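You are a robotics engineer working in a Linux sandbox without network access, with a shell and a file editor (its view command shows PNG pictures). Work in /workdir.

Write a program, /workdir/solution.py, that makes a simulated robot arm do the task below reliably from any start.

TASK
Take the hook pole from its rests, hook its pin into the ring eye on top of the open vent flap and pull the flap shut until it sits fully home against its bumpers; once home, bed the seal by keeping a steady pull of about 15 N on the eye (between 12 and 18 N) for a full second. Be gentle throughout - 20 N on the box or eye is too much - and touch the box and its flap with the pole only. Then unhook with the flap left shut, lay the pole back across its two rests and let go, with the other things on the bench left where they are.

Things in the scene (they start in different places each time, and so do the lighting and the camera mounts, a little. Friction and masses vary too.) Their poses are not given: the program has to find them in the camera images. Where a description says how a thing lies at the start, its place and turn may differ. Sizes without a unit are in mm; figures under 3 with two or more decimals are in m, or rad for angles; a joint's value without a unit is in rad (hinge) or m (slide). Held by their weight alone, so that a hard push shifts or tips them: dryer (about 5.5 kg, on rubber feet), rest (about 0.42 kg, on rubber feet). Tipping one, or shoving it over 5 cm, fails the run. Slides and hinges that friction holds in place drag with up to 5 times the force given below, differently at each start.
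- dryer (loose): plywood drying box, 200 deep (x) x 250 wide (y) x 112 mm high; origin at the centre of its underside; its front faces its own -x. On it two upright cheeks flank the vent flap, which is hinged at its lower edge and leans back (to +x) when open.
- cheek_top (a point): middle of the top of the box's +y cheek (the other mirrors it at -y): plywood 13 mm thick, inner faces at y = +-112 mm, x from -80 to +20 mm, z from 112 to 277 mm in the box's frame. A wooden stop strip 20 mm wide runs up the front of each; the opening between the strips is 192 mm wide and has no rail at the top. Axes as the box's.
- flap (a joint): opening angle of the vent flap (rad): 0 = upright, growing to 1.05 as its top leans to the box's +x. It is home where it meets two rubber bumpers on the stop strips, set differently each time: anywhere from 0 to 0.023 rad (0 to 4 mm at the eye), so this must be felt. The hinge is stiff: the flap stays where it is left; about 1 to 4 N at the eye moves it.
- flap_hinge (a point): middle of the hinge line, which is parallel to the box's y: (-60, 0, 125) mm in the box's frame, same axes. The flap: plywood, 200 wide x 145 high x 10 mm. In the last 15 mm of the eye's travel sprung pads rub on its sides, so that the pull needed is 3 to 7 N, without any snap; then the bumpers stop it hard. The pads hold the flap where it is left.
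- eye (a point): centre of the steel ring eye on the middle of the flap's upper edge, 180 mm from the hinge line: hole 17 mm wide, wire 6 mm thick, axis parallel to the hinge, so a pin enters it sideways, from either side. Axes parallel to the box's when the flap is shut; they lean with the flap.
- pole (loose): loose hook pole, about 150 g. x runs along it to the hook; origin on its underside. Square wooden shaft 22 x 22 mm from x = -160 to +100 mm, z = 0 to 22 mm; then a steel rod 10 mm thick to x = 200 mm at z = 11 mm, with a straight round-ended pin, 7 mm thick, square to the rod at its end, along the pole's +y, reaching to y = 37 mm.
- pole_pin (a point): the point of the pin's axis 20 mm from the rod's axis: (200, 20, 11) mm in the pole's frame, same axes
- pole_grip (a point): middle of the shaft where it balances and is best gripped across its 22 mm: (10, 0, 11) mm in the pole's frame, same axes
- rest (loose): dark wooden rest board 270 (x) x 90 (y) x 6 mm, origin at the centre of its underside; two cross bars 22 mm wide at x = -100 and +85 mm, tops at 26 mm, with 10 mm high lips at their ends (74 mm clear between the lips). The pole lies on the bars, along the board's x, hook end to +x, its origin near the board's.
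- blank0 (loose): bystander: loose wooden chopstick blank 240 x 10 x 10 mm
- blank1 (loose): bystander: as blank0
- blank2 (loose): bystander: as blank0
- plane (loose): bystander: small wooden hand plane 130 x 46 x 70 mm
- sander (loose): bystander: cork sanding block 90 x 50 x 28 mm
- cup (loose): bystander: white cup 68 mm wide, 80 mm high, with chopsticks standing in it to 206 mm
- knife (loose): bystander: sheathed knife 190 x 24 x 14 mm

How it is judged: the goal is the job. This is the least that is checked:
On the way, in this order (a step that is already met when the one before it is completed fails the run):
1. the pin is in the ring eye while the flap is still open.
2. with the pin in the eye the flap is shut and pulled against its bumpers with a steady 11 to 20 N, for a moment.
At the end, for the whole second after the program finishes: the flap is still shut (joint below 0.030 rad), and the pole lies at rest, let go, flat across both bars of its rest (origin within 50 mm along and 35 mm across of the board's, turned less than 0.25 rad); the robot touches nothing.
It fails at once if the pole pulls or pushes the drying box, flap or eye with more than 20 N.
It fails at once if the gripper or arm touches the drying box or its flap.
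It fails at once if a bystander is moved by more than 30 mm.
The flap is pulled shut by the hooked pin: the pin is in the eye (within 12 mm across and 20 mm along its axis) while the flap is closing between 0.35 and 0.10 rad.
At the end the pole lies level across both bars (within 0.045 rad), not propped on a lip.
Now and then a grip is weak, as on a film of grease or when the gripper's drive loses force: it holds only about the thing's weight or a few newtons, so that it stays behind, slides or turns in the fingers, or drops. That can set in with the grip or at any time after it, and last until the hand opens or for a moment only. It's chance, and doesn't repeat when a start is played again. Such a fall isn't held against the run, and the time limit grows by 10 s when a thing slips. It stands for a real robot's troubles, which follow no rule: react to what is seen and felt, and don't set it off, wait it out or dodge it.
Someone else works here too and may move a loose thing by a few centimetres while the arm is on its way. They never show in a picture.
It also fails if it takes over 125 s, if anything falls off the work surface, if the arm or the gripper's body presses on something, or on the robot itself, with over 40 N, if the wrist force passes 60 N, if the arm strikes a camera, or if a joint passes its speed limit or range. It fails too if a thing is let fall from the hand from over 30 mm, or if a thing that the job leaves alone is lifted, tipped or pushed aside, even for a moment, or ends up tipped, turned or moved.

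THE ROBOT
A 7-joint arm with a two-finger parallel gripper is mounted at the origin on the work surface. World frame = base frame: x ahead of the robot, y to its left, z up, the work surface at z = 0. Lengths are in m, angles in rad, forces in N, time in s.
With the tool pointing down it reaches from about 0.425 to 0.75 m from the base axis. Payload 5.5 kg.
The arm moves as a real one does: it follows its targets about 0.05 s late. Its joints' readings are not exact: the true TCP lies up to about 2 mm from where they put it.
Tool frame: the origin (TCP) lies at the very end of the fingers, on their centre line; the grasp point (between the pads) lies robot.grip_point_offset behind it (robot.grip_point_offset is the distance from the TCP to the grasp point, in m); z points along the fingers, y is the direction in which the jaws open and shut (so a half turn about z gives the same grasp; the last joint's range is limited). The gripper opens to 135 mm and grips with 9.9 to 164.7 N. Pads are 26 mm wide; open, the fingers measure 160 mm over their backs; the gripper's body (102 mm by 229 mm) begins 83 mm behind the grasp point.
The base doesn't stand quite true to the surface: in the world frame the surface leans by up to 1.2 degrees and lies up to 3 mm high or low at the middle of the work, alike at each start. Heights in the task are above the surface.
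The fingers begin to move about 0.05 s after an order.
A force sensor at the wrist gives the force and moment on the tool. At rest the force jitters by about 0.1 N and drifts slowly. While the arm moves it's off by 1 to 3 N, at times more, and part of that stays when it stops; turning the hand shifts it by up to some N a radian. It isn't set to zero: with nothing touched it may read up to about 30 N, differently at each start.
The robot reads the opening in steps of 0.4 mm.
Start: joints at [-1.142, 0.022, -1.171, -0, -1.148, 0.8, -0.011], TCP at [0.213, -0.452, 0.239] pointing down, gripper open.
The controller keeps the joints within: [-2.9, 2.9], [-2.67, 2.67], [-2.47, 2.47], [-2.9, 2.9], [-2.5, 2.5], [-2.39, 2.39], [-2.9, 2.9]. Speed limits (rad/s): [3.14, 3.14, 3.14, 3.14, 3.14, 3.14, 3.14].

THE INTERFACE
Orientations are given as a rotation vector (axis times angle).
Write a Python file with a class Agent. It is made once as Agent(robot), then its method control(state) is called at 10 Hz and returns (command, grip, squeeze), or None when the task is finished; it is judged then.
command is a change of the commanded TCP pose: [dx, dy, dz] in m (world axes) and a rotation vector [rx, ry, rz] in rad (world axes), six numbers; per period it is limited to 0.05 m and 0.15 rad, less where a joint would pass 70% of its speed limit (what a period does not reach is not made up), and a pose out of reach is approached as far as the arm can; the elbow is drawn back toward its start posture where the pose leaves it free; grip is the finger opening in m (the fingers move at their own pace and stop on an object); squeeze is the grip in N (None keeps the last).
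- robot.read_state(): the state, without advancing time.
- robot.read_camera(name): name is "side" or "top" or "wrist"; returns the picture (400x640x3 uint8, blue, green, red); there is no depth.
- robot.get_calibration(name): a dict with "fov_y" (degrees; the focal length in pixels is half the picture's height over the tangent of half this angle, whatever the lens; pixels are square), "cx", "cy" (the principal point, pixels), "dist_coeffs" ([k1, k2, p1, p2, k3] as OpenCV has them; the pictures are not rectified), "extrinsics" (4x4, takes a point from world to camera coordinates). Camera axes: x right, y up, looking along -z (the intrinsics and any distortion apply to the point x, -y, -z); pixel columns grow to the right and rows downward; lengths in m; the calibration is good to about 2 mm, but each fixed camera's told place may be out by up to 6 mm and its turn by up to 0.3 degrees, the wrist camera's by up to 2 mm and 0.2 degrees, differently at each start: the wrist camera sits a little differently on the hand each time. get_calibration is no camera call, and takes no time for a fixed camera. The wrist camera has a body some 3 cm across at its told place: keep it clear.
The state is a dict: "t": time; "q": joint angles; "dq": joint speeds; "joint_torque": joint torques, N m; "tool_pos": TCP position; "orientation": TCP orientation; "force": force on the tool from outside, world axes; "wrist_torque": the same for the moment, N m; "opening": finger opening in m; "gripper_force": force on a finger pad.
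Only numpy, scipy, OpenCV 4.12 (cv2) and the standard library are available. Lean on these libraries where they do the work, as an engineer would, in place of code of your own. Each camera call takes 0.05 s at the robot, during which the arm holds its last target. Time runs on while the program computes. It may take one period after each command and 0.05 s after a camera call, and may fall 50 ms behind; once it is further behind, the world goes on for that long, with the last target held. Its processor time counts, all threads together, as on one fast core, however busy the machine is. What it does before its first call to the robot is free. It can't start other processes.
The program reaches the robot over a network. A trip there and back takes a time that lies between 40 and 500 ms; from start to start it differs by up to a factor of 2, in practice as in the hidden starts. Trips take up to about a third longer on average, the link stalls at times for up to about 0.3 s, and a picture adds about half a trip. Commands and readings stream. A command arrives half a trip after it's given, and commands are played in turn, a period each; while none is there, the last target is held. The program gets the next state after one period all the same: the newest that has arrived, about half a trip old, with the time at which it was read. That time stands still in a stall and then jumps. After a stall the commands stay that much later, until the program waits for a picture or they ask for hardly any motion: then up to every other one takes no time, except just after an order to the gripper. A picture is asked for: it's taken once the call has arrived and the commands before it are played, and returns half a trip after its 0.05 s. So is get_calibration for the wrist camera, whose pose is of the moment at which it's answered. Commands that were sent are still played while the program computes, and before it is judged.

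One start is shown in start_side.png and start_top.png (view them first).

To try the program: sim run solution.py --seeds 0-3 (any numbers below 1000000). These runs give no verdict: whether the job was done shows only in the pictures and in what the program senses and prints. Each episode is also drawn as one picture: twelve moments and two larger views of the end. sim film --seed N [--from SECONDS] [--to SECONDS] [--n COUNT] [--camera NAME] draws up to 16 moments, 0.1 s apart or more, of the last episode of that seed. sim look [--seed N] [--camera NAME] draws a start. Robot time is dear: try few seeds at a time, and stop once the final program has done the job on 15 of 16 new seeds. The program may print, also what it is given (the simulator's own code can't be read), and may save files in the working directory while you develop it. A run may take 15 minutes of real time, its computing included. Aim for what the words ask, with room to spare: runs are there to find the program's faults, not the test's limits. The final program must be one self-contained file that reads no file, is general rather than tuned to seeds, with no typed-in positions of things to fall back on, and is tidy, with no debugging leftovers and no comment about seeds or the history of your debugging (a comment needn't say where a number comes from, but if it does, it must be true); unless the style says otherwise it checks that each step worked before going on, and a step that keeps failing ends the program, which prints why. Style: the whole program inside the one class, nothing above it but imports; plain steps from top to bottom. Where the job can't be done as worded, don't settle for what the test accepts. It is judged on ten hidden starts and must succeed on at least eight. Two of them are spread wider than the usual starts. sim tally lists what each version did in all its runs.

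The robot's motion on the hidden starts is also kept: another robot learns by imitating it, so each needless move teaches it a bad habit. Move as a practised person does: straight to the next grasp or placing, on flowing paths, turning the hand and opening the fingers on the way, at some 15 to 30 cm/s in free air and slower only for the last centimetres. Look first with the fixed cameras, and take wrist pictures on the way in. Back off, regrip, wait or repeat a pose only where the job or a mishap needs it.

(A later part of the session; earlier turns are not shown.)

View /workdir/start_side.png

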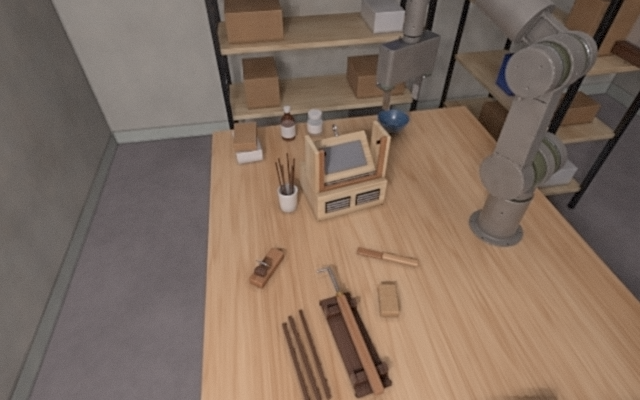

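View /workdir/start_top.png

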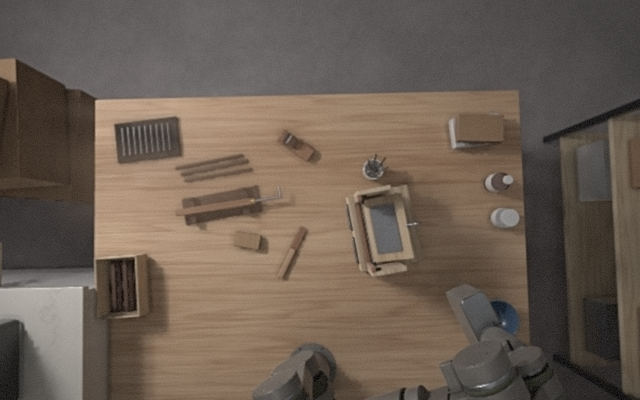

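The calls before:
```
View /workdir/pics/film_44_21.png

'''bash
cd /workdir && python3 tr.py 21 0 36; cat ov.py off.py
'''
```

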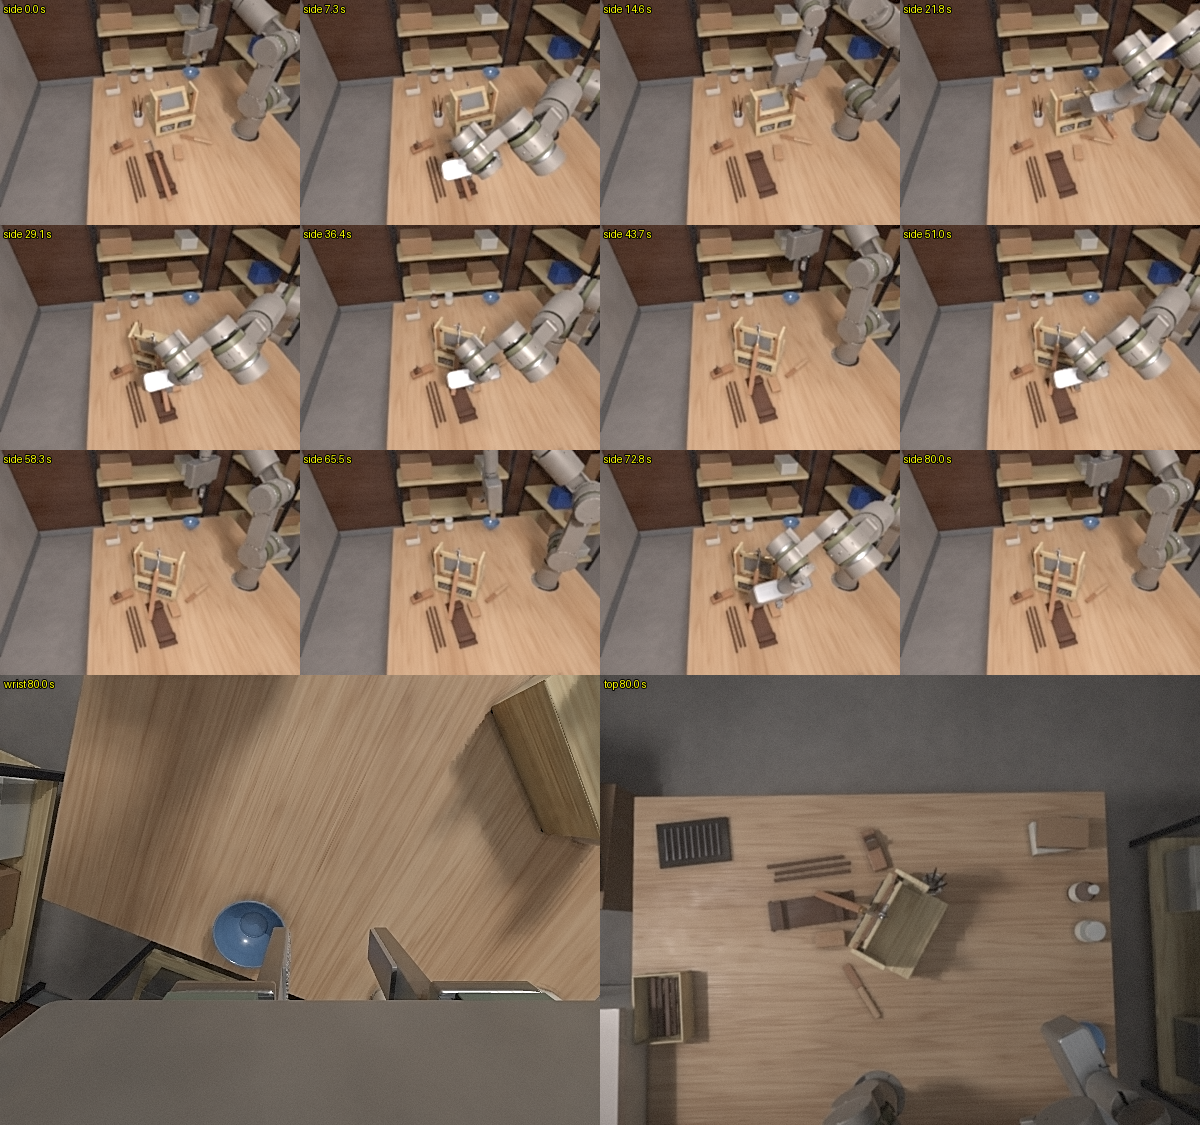

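```text
0.14 look_at_pole [0. 0. 0.] cmd [ 244.9 -278.9  240.7] is [ 245.6 -279.4  240.1] 135.3 0 [0.1, -0.08, -0.22]
2.21 look_at_pole [0. 0. 0.] cmd [ 242.  -276.7  243.4] is [ 245.6 -279.4  240.1] 135.3 0 [0.1, -0.09, -0.22]
2.33 look_at_pole [0.1 0.2 0. ] cmd [ 235.2 -271.6  249.6] is [ 245.6 -279.4  240.1] 135.3 0 [0.1, -0.09, -0.22]
2.41 look_at_pole [0.1 0.1 0.1] cmd [ 224.  -263.1  260. ] is [ 245.6 -279.4  240.1] 135.3 0 [0.09, -0.09, -0.22]
2.50 look_at_pole [0.1 0.1 0.1] cmd [ 208.8 -251.7  273.8] is [ 245.6 -279.4  240.1] 134.2 0 [0.1, -0.09, -0.21]
2.56 look_at_pole [0.  0.1 0.1] cmd [ 191.4 -238.7  289.8] is [ 245.6 -279.4  240.1] 127.0 0 [0.1, -0.09, -0.22]
2.71 look_at_pole [ 1.  -0.3 -0.7] cmd [ 173.4 -225.1  306.1] is [ 243.3 -275.5  242.7] 98.4 0 [0.03, -0.22, -0.23]
2.79 look_at_pole [ 1.1 -1.4 -2.1] cmd [ 155.1 -211.3  321.5] is [ 236.4 -270.6  247.9] 81.8 0 [-0.0, -0.26, -0.23]
2.90 look_at_pole [ 1.  -0.3 -1.6] cmd [ 136.3 -197.   334.3] is [ 222.5 -259.9  260.4] 62.2 0 [0.03, -0.19, -0.2]
2.99 look_at_pole [ 0.1 -0.6 -0.6] cmd [ 116.7 -182.   343.4] is [ 208.5 -248.9  273.9] 58.4 0 [0.04, -0.2, -0.19]
3.11 look_at_pole [-0.4  0.  -0.8] cmd [  96.3 -166.3  348.5] is [ 188.1 -233.6  293.6] 58.1 0 [0.11, -0.19, -0.16]
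3.22 look_at_pole [-0.3  1.2  0.9] cmd [  75.3 -150.1  350.6] is [ 168.1 -218.8  313.6] 58.1 0 [0.14, -0.21, -0.14]
3.32 look_at_pole [ 2.6 -2.4  0.1] cmd [  54.  -133.5  351. ] is [ 152.7 -207.7  327. ] 58.1 0 [-0.12, -0.38, -0.14]
3.42 look_at_pole [-0.4 -0.8  0.5] cmd [  32.5 -116.9  351. ] is [ 135.4 -194.4  338.2] 58.1 0 [0.11, -0.23, -0.12]
3.52 look_at_pole [-0.3 -1.3 -0.1] cmd [  11.1 -100.2  350.9] is [ 113.7 -178.2  347.8] 58.1 0 [0.17, -0.22, -0.1]
3.62 look_at_pole [-0.1 -0.4 -0.3] cmd [-10.3 -83.6 350.9] is [  93.1 -162.5  352.5] 58.1 0 [0.2, -0.22, -0.05]
3.71 look_at_pole [-0.  -0.2  1. ] cmd [-31.8 -66.9 350.9] is [  75.5 -149.   354.1] 58.1 0 [0.24, -0.21, -0.05]
3.80 look_at_pole [ 0.3 -0.4 -0.2] cmd [-53.2 -50.2 350.9] is [  55.9 -133.9  354.5] 58.1 0 [0.29, -0.21, -0.02]
3.92 look_at_pole [-0.8 -1.3  0.2] cmd [-74.7 -33.6 350.9] is [  28.3 -114.1  354.3] 58.1 0 [0.38, -0.19, 0.01]
4.03 look_at_pole [-0.3 -1.3  0.3] cmd [-96.1 -16.9 350.8] is [  5.6 -99.3 354.1] 58.1 0 [0.35, -0.13, 0.04]
4.11 look_at_pole [ 1.1 -0.1  0.8] cmd [-117.4   -0.4  350.3] is [-12.2 -85.6 354. ] 58.1 0 [0.44, -0.16, 0.07]
4.22 look_at_pole [0.3 0.5 0.2] cmd [-138.3   15.9  347.9] is [-37.  -66.3 354. ] 58.1 0 [0.48, -0.1, 0.11]
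4.29 look_at_pole [ 0.5  0.6 -0.2] cmd [-158.4   31.7  342.2] is [-51.2 -55.4 354. ] 58.1 0 [0.5, -0.07, 0.12]
4.42 look_at_pole [-0.2  0.3  0.4] cmd [-177.5   46.8  332.3] is [-77.8 -34.8 354.1] 58.1 0 [0.53, 0.01, 0.15]
4.52 look_at_pole [0.2 0.5 0.7] cmd [-195.7   61.3  318.8] is [-99.  -18.3 354.1] 58.1 0 [0.56, 0.07, 0.2]
4.58 look_at_pole [-0.3 -0.5  0.6] cmd [-213.3   75.4  302.9] is [-113.1   -7.3  353.8] 58.1 0 [0.57, 0.09, 0.2]
4.70 look_at_pole [-1.3 -0.7 -0.1] cmd [-230.8   89.4  286.1] is [-137.4   11.6  351.6] 58.1 0 [0.58, 0.21, 0.22]
4.81 look_at_pole [0.4 0.5 2.1] cmd [-248.2  103.4  269.2] is [-159.1   28.7  345.7] 58.1 0 [0.56, 0.29, 0.22]
4.92 look_at_pole [-1.5 -0.7  1.5] cmd [-265.6  117.4  252.4] is [-179.6   45.   335.2] 58.1 0 [0.57, 0.33, 0.26]
5.00 look_at_pole [-0.   0.2  0.9] cmd [-283.   131.4  235.5] is [-195.1   56.4  325.6] 58.1 0 [0.59, 0.42, 0.26]
5.10 look_at_pole [-1.2 -0.1  1.3] cmd [-300.4  145.4  218.6] is [-213.1   68.6  312.9] 58.1 0 [0.45, 0.45, 0.24]
5.20 look_at_pole [ 0.   0.2 -0.5] cmd [-317.6  159.2  201.9] is [-230.5   83.   296.5] 58.1 0 [0.52, 0.52, 0.29]
5.29 look_at_pole [ 1.1  0.1 -0.5] cmd [-333.7  172.1  186.4] is [-246.4   95.9  281.1] 58.1 0 [0.49, 0.58, 0.28]
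5.42 look_at_pole [-0.6  0.2  1.9] cmd [-347.1  182.8  173.4] is [-268.1  113.5  260.1] 58.1 0 [0.44, 0.65, 0.3]
5.49 look_at_pole [-1.6  0.3  0.8] cmd [-356.5  190.4  164.3] is [-281.   124.1  247.5] 58.1 0 [0.4, 0.69, 0.29]
5.62 look_at_pole [-0.4  0.2 -0.2] cmd [-361.8  194.6  159.1] is [-304.1  142.9  225.1] 58.1 0 [0.33, 0.79, 0.31]
5.69 look_at_pole [-0.1 -0.1  0.6] cmd [-363.9  196.3  157.1] is [-315.5  152.2  214. ] 58.1 0 [0.3, 0.84, 0.32]
5.81 look_at_pole [-0.1  0.6 -0.9] cmd [-364.3  196.6  156.7] is [-334.4  167.4  195.7] 58.1 0 [0.26, 0.99, 0.31]
5.92 look_at_pole [-0.2 -0.  -0.8] cmd [-364.3  196.6  156.7] is [-349.5  181.3  179.1] 58.1 0 [0.22, 1.05, 0.31]
6.02 take_pole [-0.9 -0.1 -0.9] cmd [-363.2  196.4  154.2] is [-357.4  189.   168.7] 58.1 0 [0.18, 1.11, 0.33]
6.71 take_pole [ 0.6 -0.5  0.2] cmd [-359.3  195.3  145. ] is [-363.9  197.1  156.9] 58.1 0 [0.08, 0.92, 0.3]
6.83 take_pole [ 0.4 -0.5 -0.1] cmd [-352.6  193.5  129.3] is [-363.9  197.2  156.9] 58.1 0 [0.08, 0.91, 0.31]
6.92 take_pole [ 0.3 -0.7 -0. ] cmd [-344.8  191.4  111. ] is [-363.9  197.2  156.8] 58.1 0 [0.05, 0.91, 0.28]
7.03 take_pole [-0.4  0.6  1.7] cmd [-337.1  189.3   92.7] is [-363.6  197.7  155.1] 58.1 0 [0.12, 0.88, 0.32]
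7.12 take_pole [ 0.6 -0.4 -2.5] cmd [-330.3  187.5   75.8] is [-360.4  196.3  144.9] 58.1 0 [0.05, 1.03, 0.24]
7.18 take_pole [-1.3  0.1  1.8] cmd [-326.3  186.5   62.6] is [-358.1  195.2  139.1] 58.1 0 [0.02, 0.94, 0.24]
7.30 take_pole [ 0.6  1.1 -0.3] cmd [-325.1  186.3   53.1] is [-349.6  193.9  121.4] 58.1 0 [0.07, 0.91, 0.29]
7.39 take_pole [0.9 0.8 0.3] cmd [-324.9  186.4   45.1] is [-342.5  191.7  104.3] 58.1 0 [0.06, 0.95, 0.26]
7.50 take_pole [ 0.2 -0.2  0.6] cmd [-324.8  186.5   37.8] is [-334.9  189.4   86. ] 58.1 0 [0.05, 0.94, 0.27]
7.62 take_pole [ 0.2 -0.1 -0.3] cmd [-324.7  186.5   32.7] is [-327.8  187.6   67.1] 58.1 0 [0.06, 0.96, 0.27]
7.72 take_pole [ 0.1 -0.2  0.2] cmd [-324.7  186.6   30.5] is [-325.8  186.6   58.4] 58.1 0 [0.05, 0.96, 0.28]
7.82 take_pole [-0.1  0.1 -0.1] cmd [-324.7  186.6   30. ] is [-325.3  186.9   52. ] 58.1 0 [0.07, 0.96, 0.27]
7.92 take_pole [-0.1  0.4  1.2] cmd [-324.7  186.6   30. ] is [-325.4  187.7   46.9] 58.1 0 [0.06, 0.88, 0.29]
8.03 take_pole [ 0.7 -0.   0. ] cmd [-324.7  186.6   30. ] is [-324.9  187.3   39.9] 58.1 0 [0.06, 0.94, 0.28]
8.12 take_pole [-0.  -0.4 -0.4] cmd [-324.7  186.6   30. ] is [-324.6  187.    34.4] 58.1 0 [0.05, 0.95, 0.29]
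8.22 take_pole [-0.1  0.2 -0.1] cmd [-324.7  186.6   30. ] is [-324.6  187.3   31.8] 58.1 0 [0.06, 0.93, 0.3]
8.26 take_pole [0. 0. 0.] cmd [-324.7  186.6   30. ] is [-324.7  187.4   31.3] 58.1 0 [0.06, 0.93, 0.29]
8.41 take_pole [ 0.4 -0.2  0.1] cmd [-324.7  186.6   30. ] is [-323.9  186.3   30. ] 42.6 0 [0.06, 0.93, 0.29]
8.46 take_pole [ 0.6 -0.3  0.3] cmd [-324.7  186.6   30. ] is [-323.6  185.8   29.7] 32.8 0 [0.07, 0.94, 0.29]
8.62 hook_eye [-2.1  1.3  8.5] cmd [-324.7  186.6   30.6] is [-323.1  185.3   29.4] 21.5 140 [0.27, 0.3, 0.46]
8.71 hook_eye [-2.1  1.1  8.5] cmd [-324.7  186.5   33. ] is [-323.   185.2   29.4] 21.5 140 [0.23, 0.29, 0.44]
8.81 hook_eye [-2.2  0.6  8.6] cmd [-324.8  186.5   38.6] is [-322.9  185.2   29.4] 21.5 140 [0.18, 0.31, 0.41]
8.88 hook_eye [-2.1  0.5  8.4] cmd [-325.   186.4   48. ] is [-322.9  185.2   29.4] 21.5 140 [0.15, 0.32, 0.41]
9.01 hook_eye [-1.9  0.7  6.6] cmd [-325.2  186.2   61.2] is [-322.8  185.1   29.4] 21.5 140 [0.15, 0.47, 0.42]
9.12 hook_eye [ 0.4 -0.2 -2. ] cmd [-325.5  186.    77.9] is [-322.6  184.8   29.6] 21.5 140 [0.08, 1.16, 0.29]
9.21 hook_eye [-0.   0.  -1.8] cmd [-325.9  185.7   97.9] is [-322.8  185.1   31.2] 21.5 140 [0.05, 1.14, 0.26]
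9.29 hook_eye [ 0.6 -0.3 -1.7] cmd [-326.3  185.4  121.2] is [-323.6  186.3   33.8] 21.5 140 [0.06, 1.14, 0.27]
9.39 hook_eye [-0.2  0.5 -2.8] cmd [-326.8  185.1  147.2] is [-324.4  186.7   40.4] 21.5 140 [0.13, 1.26, 0.3]
9.49 hook_eye [ 0.1  0.3 -1.5] cmd [-327.2  184.6  174.7] is [-325.   185.3   54.4] 21.5 140 [0.08, 1.16, 0.28]
9.61 hook_eye [ 0.3  0.8 -2.4] cmd [-327.4  183.8  202.5] is [-325.3  185.4   76. ] 21.5 140 [0.09, 1.15, 0.29]
9.72 hook_eye [-0.3  0.2 -2. ] cmd [-326.9  182.1  230. ] is [-325.4  185.8  102.3] 21.5 140 [0.09, 1.13, 0.31]
9.82 hook_eye [ 0.3  1.2 -2.1] cmd [-324.9  178.5  256.1] is [-326.2  185.6  126.7] 21.5 140 [0.08, 1.14, 0.29]
9.91 hook_eye [ 0.5  0.8 -2.2] cmd [-320.3  171.5  279.2] is [-326.7  185.3  148.5] 21.5 140 [0.08, 1.15, 0.29]
10.02 hook_eye [ 0.   0.7 -1.7] cmd [-312.1  159.9  298. ] is [-327.1  184.8  178.4] 21.5 140 [0.13, 1.15, 0.31]
10.11 hook_eye [-0.   0.6 -0.6] cmd [-300.5  144.   312.5] is [-326.9  183.2  204. ] 21.5 140 [0.12, 1.14, 0.32]
10.19 hook_eye [ 1.3  0.8 -1.3] cmd [-286.4  124.7  323.7] is [-325.8  180.4  226.9] 21.5 140 [0.13, 1.13, 0.31]
10.31 hook_eye [-0.   0.7 -0.7] cmd [-271.   103.9  333.4] is [-324.   175.4  257.2] 21.5 140 [0.13, 1.07, 0.31]
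10.42 hook_eye [-1.8 -0.1 -2.8] cmd [-255.3   82.6  342.6] is [-321.7  170.1  282. ] 21.5 140 [0.02, 1.36, 0.24]
10.52 hook_eye [-0.4  0.6  0.1] cmd [-239.6   61.4  351.9] is [-312.   158.4  305.3] 21.5 140 [0.16, 1.05, 0.34]
10.57 hook_eye [ 1.7 -1.1 -1.5] cmd [-223.9   40.1  361.2] is [-303.5  147.4  315.9] 21.5 140 [-0.08, 0.81, 0.21]
10.69 hook_eye [-0.7  1.2 -0.6] cmd [-208.2   18.9  370.4] is [-288.8  127.8  328.8] 21.5 140 [0.13, 1.03, 0.32]
10.82 hook_eye [-0.4 -0.3 -0.6] cmd [-192.9   -1.9  379.5] is [-269.5  101.6  341.2] 21.5 140 [0.04, 0.9, 0.28]
10.90 hook_eye [-0.2  0.  -1.2] cmd [-178.9  -20.8  387.8] is [-256.2   83.9  348.9] 21.5 140 [0.02, 0.84, 0.25]
11.03 hook_eye [-0.4 -0.8 -1.4] cmd [-167.7  -36.   394.4] is [-236.2   57.2  360.4] 21.5 140 [0.04, 0.74, 0.28]
11.12 hook_eye [ 0.3  0.3 -1.5] cmd [-160.1  -46.2  398.8] is [-220.3   35.8  369.5] 21.5 140 [0.04, 0.67, 0.28]
11.22 hook_eye [-0.4 -0.3 -1.4] cmd [-156.2  -51.6  401.2] is [-204.4   14.4  378.6] 21.5 140 [0.03, 0.58, 0.28]
11.28 hook_eye [ 1.   0.9 -2. ] cmd [-154.8  -53.5  402. ] is [-195.3    2.1  383.8] 21.5 140 [0.05, 0.51, 0.26]
11.43 hook_eye [ 0.6 -1.4 -0.8] cmd [-154.5  -53.8  402.2] is [-175.6  -25.2  395.5] 21.5 140 [-0.06, 0.39, 0.23]
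11.53 hook_eye [-0.2 -1.7 -1.2] cmd [-154.5  -53.8  402.2] is [-165.1  -40.1  401.7] 21.5 140 [-0.12, 0.29, 0.23]
11.62 hook_eye [ 0.9 -1.9 -0.6] cmd [-153.5  -53.7  400.3] is [-158.2  -49.7  405.8] 21.5 140 [-0.08, 0.24, 0.25]
12.34 hook_eye [ 0.3 -0.2 -1.1] cmd [-150.   -53.5  393.7] is [-154.1  -53.9  402.9] 21.5 140 [0.08, 0.34, 0.27]
12.41 hook_eye [ 0.2  0.1 -1.2] cmd [-143.9  -53.1  382.3] is [-154.1  -53.9  402.9] 21.5 140 [0.08, 0.34, 0.27]
12.56 hook_eye [ 0.   0.1 -1. ] cmd [-136.9  -52.6  369.1] is [-154.1  -53.8  402.8] 21.5 140 [0.07, 0.34, 0.27]
12.68 hook_eye [ 0.2 -0.5 -1.5] cmd [-129.8  -52.1  355.9] is [-153.3  -53.6  401. ] 21.5 140 [0.08, 0.3, 0.28]
12.77 hook_eye [-0.5  0.2 -0.2] cmd [-122.7  -51.7  342.7] is [-151.1  -53.5  397.2] 21.5 140 [0.07, 0.34, 0.27]
12.88 hook_eye [ 0.5 -0.2 -0.7] cmd [-115.9  -51.2  329.8] is [-145.7  -53.1  387. ] 21.5 140 [0.09, 0.34, 0.29]
12.95 hook_eye [-0.6 -0.6 -0.3] cmd [-110.4  -50.8  319.5] is [-140.8  -52.8  377.6] 21.5 140 [0.07, 0.33, 0.27]
13.05 hook_eye [ 0.2 -0.5 -1.1] cmd [-107.4  -50.6  314. ] is [-133.7  -52.4  364.2] 21.5 140 [0.08, 0.33, 0.28]
13.15 hook_eye [-0.2  0.1 -1. ] cmd [-106.6  -50.6  312.5] is [-126.6  -51.9  351. ] 21.5 140 [0.07, 0.32, 0.27]
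13.23 hook_eye [-0.4 -0.4  0.2] cmd [-106.6  -50.6  312.5] is [-121.7  -51.6  341.4] 21.5 140 [0.08, 0.39, 0.28]
13.37 hook_eye [-0.6 -0.  -0.9] cmd [-106.7  -50.2  312.7] is [-113.3  -51.   326.1] 21.5 140 [0.09, 0.3, 0.27]
14.08 hook_eye [ 0.   0.  -0.2] cmd [-106.9  -48.7  313. ] is [-106.2  -50.7  313. ] 21.5 140 [0.08, 0.31, 0.25]
14.18 hook_eye [-0.1 -0.1 -0. ] cmd [-107.1  -46.1  313.6] is [-106.2  -50.7  313. ] 21.5 140 [0.08, 0.31, 0.24]
14.28 hook_eye [ 0.  -0.1  0.1] cmd [-107.2  -42.9  313.9] is [-106.2  -50.7  313. ] 21.5 140 [0.08, 0.31, 0.24]
14.38 hook_eye [ 0.1 -0.1  0.2] cmd [-107.3  -39.4  314. ] is [-106.2  -50.7  313. ] 21.5 140 [0.09, 0.31, 0.24]
14.47 hook_eye [ 0.1 -0.2  0.1] cmd [-107.3  -35.9  314. ] is [-106.2  -50.7  313. ] 21.5 140 [0.09, 0.31, 0.24]
14.58 hook_eye [ 0.9 -1.2  0.3] cmd [-107.3  -32.4  314. ] is [-106.2  -50.1  313.2] 21.5 140 [-0.05, 0.19, 0.21]
14.68 hook_eye [-0.2 -1.4 -0. ] cmd [-107.3  -28.9  314. ] is [-106.6  -47.   313.6] 21.5 140 [0.05, 0.31, 0.27]
14.78 hook_eye [-0.2 -0.5  0.2] cmd [-107.3  -25.4  314. ] is [-106.9  -40.6  314.1] 21.5 140 [0.1, 0.31, 0.27]
14.88 hook_eye [-0.8 -0.3  0.3] cmd [-107.3  -22.3  314. ] is [-107.   -36.   314.2] 21.5 140 [0.13, 0.31, 0.29]
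14.97 hook_eye [-0.3 -0.7 -0.2] cmd [-107.3  -20.4  314. ] is [-107.3  -33.2  314.2] 21.5 140 [0.06, 0.3, 0.28]
15.08 hook_eye [-0.3 -0.7 -0.3] cmd [-107.3  -19.7  314. ] is [-107.4  -29.7  314.3] 21.5 140 [0.07, 0.3, 0.27]
15.18 hook_eye [-0.3 -1.  -0.3] cmd [-107.3  -19.6  314. ] is [-107.4  -26.7  314.3] 21.5 140 [0.08, 0.3, 0.27]
15.27 pull_shut [-0.3 -0.4 -0.6] cmd [-107.8  -19.6  314.2] is [-107.3  -23.7  314.3] 21.5 140 [0.08, 0.3, 0.26]
15.38 pull_shut [-0.1 -0.5 -0.3] cmd [-109.6  -19.6  314.9] is [-107.2  -20.9  314.4] 21.5 140 [0.1, 0.3, 0.27]
15.47 pull_shut [-0.1 -0.2 -0. ] cmd [-112.8  -19.6  316.2] is [-107.2  -19.7  314.4] 21.5 140 [0.09, 0.3, 0.26]
15.55 pull_shut [-0.3 -0.3 -0.1] cmd [-116.3  -19.6  317.6] is [-107.2  -19.4  314.4] 21.5 140 [0.09, 0.3, 0.27]
15.67 pull_shut [-0.2 -0.3  0. ] cmd [-118.7  -19.6  318.6] is [-107.6  -19.3  314.5] 21.5 140 [0.07, 0.3, 0.27]
15.78 pull_shut [-0.6 -0.1  0. ] cmd [-119.8  -19.6  319. ] is [-109.5  -18.9  314.8] 21.5 140 [0.09, 0.34, 0.26]
15.88 pull_shut [-0.2 -0.1  0.3] cmd [-120.   -19.6  319.1] is [-111.4  -18.4  315.9] 21.5 140 [0.09, 0.32, 0.25]
15.98 pull_shut [ 5.  -0.7 -4.6] cmd [-120.   -19.6  319.1] is [-114.1  -17.9  317.5] 21.5 140 [-0.03, -0.26, 0.15]
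16.07 pull_shut [ 4.5 -0.3 -4.3] cmd [-121.2  -19.6  319.4] is [-116.5  -17.9  318.7] 21.5 140 [0.04, -0.1, 0.2]
16.74 pull_shut [ 5.1  1.  -3.8] cmd [-125.7  -19.7  320.1] is [-119.5  -18.5  319.8] 21.5 140 [0.39, -0.34, 0.47]
16.87 pull_shut [ 5.2  0.9 -3.8] cmd [-133.3  -19.8  321.1] is [-119.5  -18.5  319.8] 21.5 140 [0.39, -0.34, 0.47]
16.96 pull_shut [ 5.1  0.9 -3.9] cmd [-142.2  -19.9  321.8] is [-119.5  -18.5  319.8] 21.5 140 [0.39, -0.34, 0.47]
17.07 pull_shut [ 5.   0.1 -3.9] cmd [-151.2  -19.9  321.9] is [-120.3  -18.2  320.1] 21.5 140 [0.15, -0.31, 0.26]
17.17 pull_shut [ 6.1  0.4 -3.8] cmd [-160.2  -19.9  321.6] is [-122.1  -18.3  320.6] 21.5 140 [0.26, -0.44, 0.4]
17.27 pull_shut [ 5.6 -0.2 -4.7] cmd [-169.1  -19.9  320.9] is [-127.5  -18.2  322.4] 21.5 140 [0.1, -0.07, 0.26]
17.38 pull_shut [ 4.3 -1.4 -5.7] cmd [-178.1  -19.9  319.7] is [-136.3  -17.8  325.2] 21.5 140 [-0.2, 0.39, 0.05]
17.46 pull_shut [ 4.3 -0.9 -5.3] cmd [-186.9  -19.9  318.2] is [-143.9  -17.6  326.4] 21.5 140 [-0.23, 0.59, 0.03]
17.57 pull_shut [ 4.7 -0.4 -5. ] cmd [-195.7  -19.9  316.2] is [-153.8  -17.5  326.4] 21.5 140 [-0.19, 0.55, 0.05]
17.68 pull_shut [ 5.1 -0.8 -4.7] cmd [-204.3  -19.9  313.9] is [-163.7  -17.5  325.9] 21.5 140 [-0.14, 0.53, 0.07]
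17.75 pull_shut [ 6.1 -0.9 -4.1] cmd [-212.8  -19.9  311.3] is [-169.9  -17.4  325.4] 21.5 140 [-0.11, 0.42, 0.11]
17.88 pull_shut [ 4.8 -0.8 -3.6] cmd [-220.3  -19.9  308.6] is [-180.9  -17.4  323.9] 21.5 140 [-0.04, 0.43, 0.17]
< truncated lines 135-193 >
... is [-245.5  -19.9  300.2] 21.5 140 [0.6, -1.82, 0.94]
23.88 unhook [13.8  2.1  0. ] cmd [-245.5  -19.9  298.4] is [-245.5  -19.9  300.2] 21.5 140 [0.61, -1.83, 0.93]
23.96 unhook [13.8  1.9  0.2] cmd [-244.   -19.9  298.4] is [-245.5  -19.9  300.2] 21.5 140 [0.61, -1.83, 0.94]
24.02 unhook [13.8  2.1  0.3] cmd [-242.6  -20.3  298.4] is [-245.5  -19.9  300.2] 21.5 140 [0.61, -1.84, 0.94]
24.17 unhook [13.9  1.9  0.2] cmd [-241.6  -22.2  298.4] is [-245.5  -19.9  300.2] 21.5 140 [0.61, -1.84, 0.93]
24.27 unhook [13.8  1.9  0.2] cmd [-241.1  -26.3  298.4] is [-245.5  -19.9  300.2] 21.5 140 [0.6, -1.83, 0.94]
24.33 unhook [13.9  1.9  0.2] cmd [-241.   -31.9  298.4] is [-245.5  -19.9  300.2] 21.5 140 [0.61, -1.83, 0.94]
24.46 unhook [13.3  1.3 -0.2] cmd [-241.   -37.9  298.4] is [-245.5  -19.9  300.2] 21.5 140 [0.49, -1.71, 0.79]
24.53 unhook [ 9.   1.  -0.2] cmd [-241.   -43.6  298.4] is [-245.1  -20.2  300.4] 21.5 140 [0.44, -0.69, 0.77]
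24.67 unhook [-0.8  0.1  0.2] cmd [-241.   -48.1  298.4] is [-243.4  -23.   300.5] 21.5 140 [0.12, 1.16, 0.33]
24.77 unhook [ 0.5 -0.4 -0.7] cmd [-241.   -50.3  298.4] is [-240.6  -27.4  300.3] 21.5 140 [0.06, 1.06, 0.3]
24.86 unhook [-0.1 -0.3 -0.2] cmd [-241.   -50.9  298.4] is [-239.5  -31.7  300.4] 21.5 140 [0.04, 1.08, 0.27]
24.96 unhook [ 0.1 -0.9  0.2] cmd [-241.   -50.9  298.4] is [-238.6  -37.4  300.6] 21.5 140 [0.02, 1.08, 0.29]
25.04 lay_down [ 0.  -0.6  0.1] cmd [-241.3  -49.9  298.4] is [-238.6  -42.1  300.5] 21.5 140 [0.0, 1.07, 0.26]
25.82 lay_down [ 0.  -1.  -0.1] cmd [-242.7  -45.6  298.4] is [-240.6  -50.8  299. ] 21.5 140 [0.02, 1.09, 0.29]
25.91 lay_down [ 0.1 -1.  -0.2] cmd [-246.1  -35.7  298.4] is [-240.6  -50.8  299. ] 21.5 140 [0.02, 1.09, 0.29]
26.02 lay_down [ 0.  -1.1 -0.1] cmd [-251.7  -19.1  298.5] is [-240.6  -50.8  299. ] 21.5 140 [0.02, 1.09, 0.29]
26.10 lay_down [ 0. -1. -0.] cmd [-259.2    3.1  298.5] is [-240.6  -50.8  299. ] 21.5 140 [0.03, 1.09, 0.29]
26.19 lay_down [ 1.  -2.9 -0.1] cmd [-267.8   28.7  298.5] is [-241.   -50.3  298.7] 21.5 140 [-0.15, 0.98, 0.17]
26.27 lay_down [ 1.2 -3.8  0.1] cmd [-276.7   55.2  298.5] is [-243.2  -46.1  298.3] 21.5 140 [-0.24, 0.97, 0.11]
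26.42 lay_down [ 10.8 -17.4   1.2] cmd [-285.6   81.7  298.5] is [-249.   -30.8  298.2] 21.5 142 [-3.33, -1.44, -5.39]
26.48 lay_down [ 14.5 -28.3   1.9] cmd [-294.4  107.8  298. ] is [-251.5  -23.6  298.3] 21.5 145 [-5.27, -2.24, -8.45]
26.58 lay_down [ 10.9 -26.9   7.5] cmd [-302.4  131.9  295.2] is [-259.2   -3.   297.9] 21.5 145 [-5.02, -3.51, -8.31]
26.72 lay_down [  2.7 -21.9  -0.4] cmd [-308.9  151.7  287.7] is [-274.9   39.8  296.9] 21.9 142 [-4.06, 0.33, -6.23]
26.79 lay_down [  7.4 -27.7  -0.2] cmd [-313.3  165.9  273.6] is [-280.2   54.5  296.9] 22.2 145 [-5.26, -0.16, -8.03]
26.90 lay_down [  1.7 -26.1   3.4] cmd [-315.7  174.2  253.2] is [-289.5   82.4  296.8] 22.2 145 [-4.89, -0.5, -7.61]
27.01 lay_down [ -7.2 -22.5   5.7] cmd [-316.4  178.   228.1] is [-300.3  112.   295.1] 22.2 143 [-4.21, 0.56, -6.65]
27.08 lay_down [ -1.9 -19.4   6.3] cmd [-316.3  179.5  201.5] is [-306.4  128.7  291.9] 21.9 142 [-3.81, -0.62, -5.93]
27.21 lay_down [ -0.6 -24.3  15.1] cmd [-316.   180.2  177.3] is [-311.2  149.3  281.3] 22.2 144 [-4.92, -3.48, -7.75]
27.29 lay_down [  2.1 -21.1  11.9] cmd [-315.7  180.5  158.5] is [-312.   159.2  270. ] 23.0 143 [-4.18, -3.62, -6.92]
27.42 lay_down [  5.7 -20.6  13.7] cmd [-315.5  180.7  146.4] is [-312.   165.9  247.2] 23.4 142 [-3.45, -3.93, -6.27]
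27.50 lay_down [  5.3 -19.3  14.1] cmd [-315.4  180.8  140.4] is [-312.9  169.4  225.6] 23.0 141 [-2.89, -4.02, -5.55]
27.61 lay_down [  5.1 -17.1  15. ] cmd [-315.3  180.8  138.6] is [-313.3  172.4  197.8] 22.2 141 [-2.05, -4.16, -4.69]
27.71 lay_down [  5.6 -14.   15.9] cmd [-315.3  180.8  138.4] is [-313.2  173.8  176. ] 21.9 140 [-1.36, -4.16, -3.59]
27.79 lay_down [ 5.3 -9.5 16.9] cmd [-315.3  180.8  138.4] is [-313.3  175.5  162.4] 21.5 140 [-0.78, -4.44, -2.31]
27.91 lay_down [ 6.5 -6.7 22.4] cmd [-315.3  180.8  138.4] is [-313.2  177.5  151.6] 21.5 140 [-0.31, -5.69, -1.8]
28.52 lay_down [ 8.9 -4.1 25.8] cmd [-315.3  180.8  138.4] is [-312.7  178.4  147.6] 21.5 140 [-0.28, -6.54, -0.67]
28.58 lay_down [ 9.2 -4.2 25.9] cmd [-315.3  180.8  138.4] is [-312.7  178.4  147.6] 21.5 140 [-0.28, -6.54, -0.67]
28.71 lay_down [ 9.1 -4.1 25.9] cmd [-315.3  180.8  138.4] is [-312.7  178.4  147.6] 21.5 140 [-0.29, -6.53, -0.67]
28.81 lay_down [ 9.1 -4.1 25.8] cmd [-315.3  180.8  138.4] is [-312.7  178.4  147.6] 21.5 140 [-0.29, -6.54, -0.67]
28.90 lay_down [ 9.  -4.1 25.8] cmd [-315.3  180.8  138.4] is [-312.7  178.4  147.6] 21.5 140 [-0.29, -6.54, -0.67]
28.97 lay_down [ 9.1 -4.1 25.8] cmd [-313.8  178.6  145.3] is [-312.7  178.4  147.6] 21.5 140 [-0.28, -6.53, -0.67]
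29.07 lay_down [ 9.  -4.  25.9] cmd [-317.6  179.2  137.2] is [-312.7  178.4  147.6] 21.5 140 [-0.29, -6.54, -0.68]
29.19 lay_down [ 9.1 -4.1 25.8] cmd [-324.2  180.1  123.2] is [-312.7  178.4  147.6] 21.5 140 [-0.29, -6.54, -0.68]
29.28 lay_down [ 9.  -4.1 25.9] cmd [-331.9  181.2  107. ] is [-312.7  178.4  147.6] 21.5 140 [-0.29, -6.54, -0.67]
29.42 lay_down [11.4 -1.6 13. ] cmd [-339.5  182.3   90.7] is [-313.2  179.2  145.1] 22.2 12 [-0.07, -3.09, -0.01]
29.49 lay_down [17.6 -1.  21.4] cmd [-347.2  183.4   74.5] is [-314.   179.1  139.8] 21.9 12 [0.01, -5.12, 0.21]
29.61 lay_down [14.3 -1.7 22.9] cmd [-354.2  184.5   59.3] is [-319.4  180.6  125.1] 21.9 12 [-0.09, -4.71, 0.05]
29.70 lay_down [14.6 -1.2 21.2] cmd [-359.1  185.2   47.4] is [-325.1  181.5  111.6] 22.2 12 [-0.1, -4.68, 0.05]
29.81 lay_down [ 6.7 -5.3 23.7] cmd [-361.2  185.5   40. ] is [-333.6  182.7   93.6] 21.9 12 [-0.78, -3.67, -0.5]
29.92 lay_down [ 9.6 -2.5 25.4] cmd [-361.5  185.6   35.4] is [-341.3  183.3   78.3] 22.2 12 [-0.26, -4.33, -0.1]
30.02 lay_down [ 8.3 -2.9 23.3] cmd [-361.4  185.7   31.4] is [-348.6  184.3   63.1] 22.2 12 [-0.28, -4.13, -0.17]
30.10 lay_down [ 8.4 -3.5 21.9] cmd [-361.4  185.7   27.7] is [-354.   185.    50.6] 22.2 12 [-0.21, -4.02, -0.08]
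30.21 lay_down [ 7.7 -1.7 22.1] cmd [-361.3  185.8   25.2] is [-358.7  185.5   38.2] 22.2 12 [-0.14, -3.98, -0.04]
30.31 lay_down [ 8.5 -1.9 22.9] cmd [-361.3  185.8   24.1] is [-360.3  185.7   31.4] 22.2 12 [-0.13, -4.09, -0.01]
30.39 lay_down [ 9.8 -2.2 23.6] cmd [-361.3  185.8   23.8] is [-360.4  185.9   28. ] 22.2 12 [-0.15, -4.19, -0.01]
30.51 lay_down/let_go [ 9.7 -2.3 23.9] cmd [-361.3  185.8   23.8] is [-360.4  186.3   25.1] 22.2 12 [-0.21, -4.21, -0.12]
30.62 lay_down/let_go [10.  -2.7 23.2] cmd [-361.3  185.8   23.8] is [-360.5  186.8   22.7] 22.2 12 [-0.21, -4.23, -0.11]
30.71 lay_down/let_go [10.5 -3.1 22.9] cmd [-361.3  185.8   23.8] is [-360.6  187.1   21.3] 22.2 12 [-0.27, -4.24, -0.19]
30.81 lay_down/let_go [10.8 -4.1 24.5] cmd [-361.3  185.8   23.8] is [-360.7  187.3   20.7] 22.2 12 [-0.48, -4.6, -0.43]
30.90 lay_down/let_go [13.6 -1.2 28. ] cmd [-361.3  185.8   23.8] is [-360.8  187.5   20.7] 21.5 36 [-0.33, -5.4, 0.15]
31.02 lay_down/let_go [ 0.4 -0.4  1.5] cmd [-361.3  185.7   26.6] is [-362.7  189.5   18.7] 38.1 0 [0.02, 1.41, 0.27]
31.09 lay_down/let_go [ 0.4 -0.6  1.5] cmd [-361.5  185.6   36.6] is [-362.8  189.6   18.1] 52.0 0 [0.02, 1.42, 0.25]
31.21 lay_down/let_go [ 2.6  3.2 11.6] cmd [-361.8  185.4   53.8] is [-363.3  189.5   17.5] 57.3 5 [0.47, -0.97, 1.06]
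31.29 lay_down/let_go [ 2.9  3.6 14.5] cmd [-362.2  185.1   73.8] is [-363.3  189.4   17.4] 57.7 6 [0.51, -1.59, 1.13]
31.40 lay_down/let_go [ 2.7  3.5 16.1] cmd [-362.6  184.9   93.8] is [-363.3  189.4   17.4] 57.7 7 [0.45, -1.93, 1.06]
31.52 lay_down/let_go [ 5.1 -0.7  7.9] cmd [-362.9  184.7  112.4] is [-363.4  189.4   17.5] 57.7 4 [0.07, -0.74, 0.22]
31.61 lay_down/let_go [-0.4  0.4 -2.4] cmd [-363.2  184.5  126. ] is [-365.   190.1   20.8] 58.1 0 [0.11, 1.76, 0.4]
31.72 lay_down/let_go [-0.2 -1.2  0.4] cmd [-363.3  184.4  132.4] is [-364.8  186.1   38.3] 58.1 0 [-0.03, 1.55, 0.2]
31.82 lay_down/let_go [ 0.8 -0.   2. ] cmd [-363.3  184.4  133.8] is [-364.3  186.    62.1] 58.1 0 [0.01, 1.4, 0.28]
31.88 lay_down [ 0.4 -0.4  2.1] cmd [-363.3  184.4  133.8] is [-364.7  186.7   77.8] 58.1 0 [0.0, 1.37, 0.27]
32.02 lay_down [ 0.  -0.8  3.2] cmd [-363.3  184.4  133.8] is [-365.4  187.   104.7] 58.1 0 [0.0, 1.3, 0.25]
32.62 lay_down [ 0.  -0.7  1.7] cmd [-363.3  184.4  133.8] is [-365.3  185.9  125.5] 58.1 0 [0.02, 1.43, 0.27]
32.71 lay_down [-0.2 -0.7  2. ] cmd [-363.3  184.4  133.8] is [-365.4  186.1  125.4] 58.1 0 [0.02, 1.44, 0.28]
32.83 lay_down [ 0.2 -0.6  1.9] cmd [-363.3  184.4  133.8] is [-365.7  186.6  125.2] 58.1 0 [0.02, 1.44, 0.27]
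32.93 lay_down [-0.  -1.   0.9] cmd [-363.3  184.4  133.8] is [-366.   187.   125.2] 58.1 0 [0.0, 1.54, 0.24]
33.01 lay_down [-0.1 -0.5  2.1] cmd [-363.3  184.4  133.8] is [-366.2  187.2  125.7] 58.1 0 [0.02, 1.43, 0.28]
33.12 look_at_pole [ 0.1 -0.8  1.5] cmd [-366.1  186.8  126.6] is [-366.5  187.3  126.3] 58.1 0 [0.0, 1.42, 0.26]
33.24 look_at_pole [ 0.  -0.7  1.2] cmd [-364.5  184.3  128.1] is [-366.7  187.6  126.4] 58.1 0 [-0.0, 1.42, 0.27]
33.34 look_at_pole [-0.2 -0.9  1.4] cmd [-360.9  178.7  131.7] is [-366.5  187.4  126.1] 58.1 0 [-0.0, 1.42, 0.28]
33.44 look_at_pole [-0.3 -0.8  1.4] cmd [-355.1  169.6  137.4] is [-366.3  187.1  125.7] 58.1 0 [0.0, 1.43, 0.28]
33.51 look_at_pole [-0.6 -0.6  1.2] cmd [-348.1  158.5  144.3] is [-366.2  187.   125.6] 58.1 0 [0.02, 1.47, 0.29]
33.60 look_at_pole [-0.6  0.1  0.7] cmd [-341.5  148.2  150.8] is [-365.8  186.5  126.6] 58.1 0 [0.06, 1.53, 0.35]
33.67 look_at_pole [ 0.6 -1.   1.7] cmd [-336.7  140.8  155.5] is [-364.7  185.1  129.5] 58.1 0 [-0.04, 1.32, 0.23]
33.83 look_at_pole [-1.1 -0.5  0.3] cmd [-334.2  136.9  157.9] is [-359.4  176.8  134. ] 58.1 0 [0.06, 1.52, 0.3]
33.92 look_at_pole [-1.1 -0.7  1.4] cmd [-333.3  135.5  158.8] is [-353.7  168.4  139.5] 58.1 0 [0.07, 1.39, 0.3]
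34.04 look_at_pole [-1.6 -0.6  1.8] cmd [-333.2  135.2  159. ] is [-345.4  155.8  147.7] 58.1 0 [0.07, 1.13, 0.27]
34.13 look_at_pole [ 0.5 -1.1  2.3] cmd [-333.2  135.2  159. ] is [-339.5  146.7  153.7] 58.1 0 [0.06, 0.93, 0.24]
34.23 look_at_pole [ 1.5 -1.4  2.3] cmd [-331.9  135.4  157.4] is [-335.1  139.6  158.2] 58.1 0 [0.06, 0.83, 0.26]
34.92 look_at_pole [-0.2 -0.7  1.5] cmd [-327.2  136.3  151.6] is [-332.2  134.6  158. ] 58.1 0 [0.14, 0.92, 0.29]
35.01 look_at_pole [-0.2 -0.7  1.3] cmd [-319.2  137.7  141.5] is [-332.1  134.6  158. ] 58.1 0 [0.15, 0.92, 0.3]
35.12 look_at_pole [ 0.  -0.8  1.4] cmd [-309.9  139.4  129.9] is [-332.1  134.6  158. ] 58.1 0 [0.13, 0.93, 0.28]
35.19 look_at_pole [-0.5 -0.8  1.8] cmd [-300.6  141.1  118.3] is [-331.8  135.   157.2] 54.7 0 [0.14, 0.93, 0.28]
35.31 look_at_pole [-0.5 -0.6  1.7] cmd [-291.2  142.8  106.6] is [-328.1  135.7  152.4] 43.4 0 [0.14, 0.93, 0.28]
35.40 look_at_pole [-0.2 -0.4  1.6] cmd [-282.   144.4   95.1] is [-321.8  136.9  144.9] 42.2 0 [0.13, 0.93, 0.29]
35.52 look_at_pole [-0.1 -0.5  2.1] cmd [-274.   145.9   85.2] is [-311.2  138.7  132. ] 41.8 0 [0.13, 0.93, 0.29]
35.61 look_at_pole [-0.1 -0.9  1.5] cmd [-269.5  146.7   79.5] is [-302.6  140.1  121.1] 41.8 0 [0.13, 0.93, 0.29]
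35.69 look_at_pole [-0.4 -1.   1.8] cmd [-268.3  146.9   77.9] is [-295.   141.3  111.3] 41.8 0 [0.12, 0.94, 0.29]
35.82 look_at_pole [ 0.7 -0.1 -0.2] cmd [-268.3  146.9   77.9] is [-283.6  142.6   96.5] 41.8 0 [0.14, 0.92, 0.31]
35.91 find_pole [-1.8 -1.1  3.6] cmd [-268.3  146.9   78.7] is [-279.8  142.6   91.7] 41.8 0 [0.04, 0.93, 0.25]
from off import *
def views(k):
    D=load(k);cal,wc=D['cal'][0];out=[]
    for i,(n,im,st) in enumerate(D['pics']):
        A=solution.Agent(Fake({'wrist':(im,cal['wrist']),'state':st}));A.wrist_camera=wc;A.wrist_calibration=cal['wrist']
        v=drain(A.wrist_view()) if n=='wrist' else A.make_view(im,cal[n],np.linalg.inv(cal[n]['extrinsics']))
        F=[(getattr(A,f[1]+'_model'),solution.SimpleNamespace(pose=f[2],angle=f[3],quality=f[4]),f[1]) for f in D['fits'] if f[0]==i and f[1]!='?']
        out.append((A,v,F,n,st))
    return out
if __name__=='__main__':
    ims=[]
    for k in sys.argv[2:]:
      for A,v,F,n,st in views(k):
        if n!='wrist' : continue
        if sys.argv[1]=='zoom':
            if 'dryer' not in [f[2] for f in F]: continue
            im=draw(A,v,[f[:2] for f in F],8);ims.append(im[:640,260*8:380*8])
        else: ims.append(cv2.putText(draw(A,v,[f[:2] for f in F],2,(640,600)),f"{k} {st['t']:.1f}",(5,590),0,.7,(255,255,255),2))
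    tile(ims,2 if sys.argv[1]=='zoom' else 3)
from util import *
import time,solution,sys
np.set_printoptions(precision=2,suppress=True,linewidth=200)
def show(f): return f'{f.pose[:3,3]*1e3} {R.from_matrix(f.pose[:3,:3]).as_euler("xyz",degrees=True)} a={f.angle:.3f} q={f.quality:.2f}'
class Fake:
    grip_point_offset=.0115
    def __init__(s,d):s.d=d
    def read_state(s):return s.d['state']
    def read_camera(s,n):return s.d[n][0]
    def get_calibration(s,n):return s.d[n][1]
def draw(A,v,items,k=3,crop=None):
    im=np.linalg.solve(np.array([[0.11, 0.59, 0.3], [-1, 0, 1], [2, -4.8, 2.8]]),v.colour.reshape(-1,3).T).T.reshape(400,640,3).clip(0,255).astype('u1')
    im=cv2.resize(im,None,fx=k,fy=k,interpolation=cv2.INTER_CUBIC);allp=[]
    for m,f in items:
        l,*_=A.outline(m,f.pose,f.angle,v);p=A.carry(np.linalg.solve(v.camera,f.pose),l);px=p[:,:2]/p[:,2:]*v.focal+v.centre
        px=px[((px>4)&(px<v.size-5)).all(1)];_,e,mt,_=A.edges(m,f.pose,f.angle,v,2);allp+=list(px)
        for p,mm in zip(px,mt): cv2.circle(im,tuple(np.int32(((p+.5)*k-.5)*16)),20,(0,int(255*mm),int(255*(1-mm))),-1,cv2.LINE_AA,4)
    if crop:
        c=np.int32((np.min(allp,0)+np.max(allp,0))/2*k) if allp else (0,0);x=np.clip(c[0]-crop[0]//2,0,im.shape[1]-crop[0]);y=np.clip(c[1]-crop[1]//2,0,im.shape[0]-crop[1]);im=im[y:y+crop[1],x:x+crop[0]]
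    return im
def tile(ims,n,f='z.png'):
    ims=list(ims)
    while len(ims)%n:ims.append(ims[0]*0)
    cv2.imwrite(f,np.vstack([np.hstack(ims[i:i+n]) for i in range(0,len(ims),n)]))
def drain(g):
    try:
        while 1:next(g)
    except StopIteration as e:return e.value
if __name__=='__main__':
  for k in range(10):
    A=solution.Agent(Fake(pickle.load(open(f'data/s{k}.pkl','rb'))));t=time.time();A.survey()
    print(k,round(time.time()-t,2),show(A.dryer),'|',show(A.rest),'|',np.linalg.solve(A.rest.pose,A.pole.pose)[:3,3]*1e3,round(A.pole.quality,2))
  L,P=pickle.load(open('ex/e0.pkl','rb'));d=pickle.load(open(f'data/s0.pkl','rb'));ims=[]
  for i in (4,5,6,7,21,22):
    A=solution.Agent(Fake(dict(d)));A.survey();A.robot.d['wrist']=P[i][1:3];A.robot.d['state']=P[i][3];v=drain(A.wrist_view());t=time.time()
    A.see_rest(v,.006);p=A.locate(A.pole_model,[v],A.rest.pose@A.frame(A.ON_REST),0,.035,.2,A.spread(.02,.02,.002,.005,.005,.1))
    print(i,show(A.rest),show(p),np.sqrt(np.diag(p.spread))*1e3,time.time()-t);ims.append(draw(A,v,[(A.rest_model,A.rest),(A.pole_model,p)],3,(640,840)))
  tile(ims,3)
```

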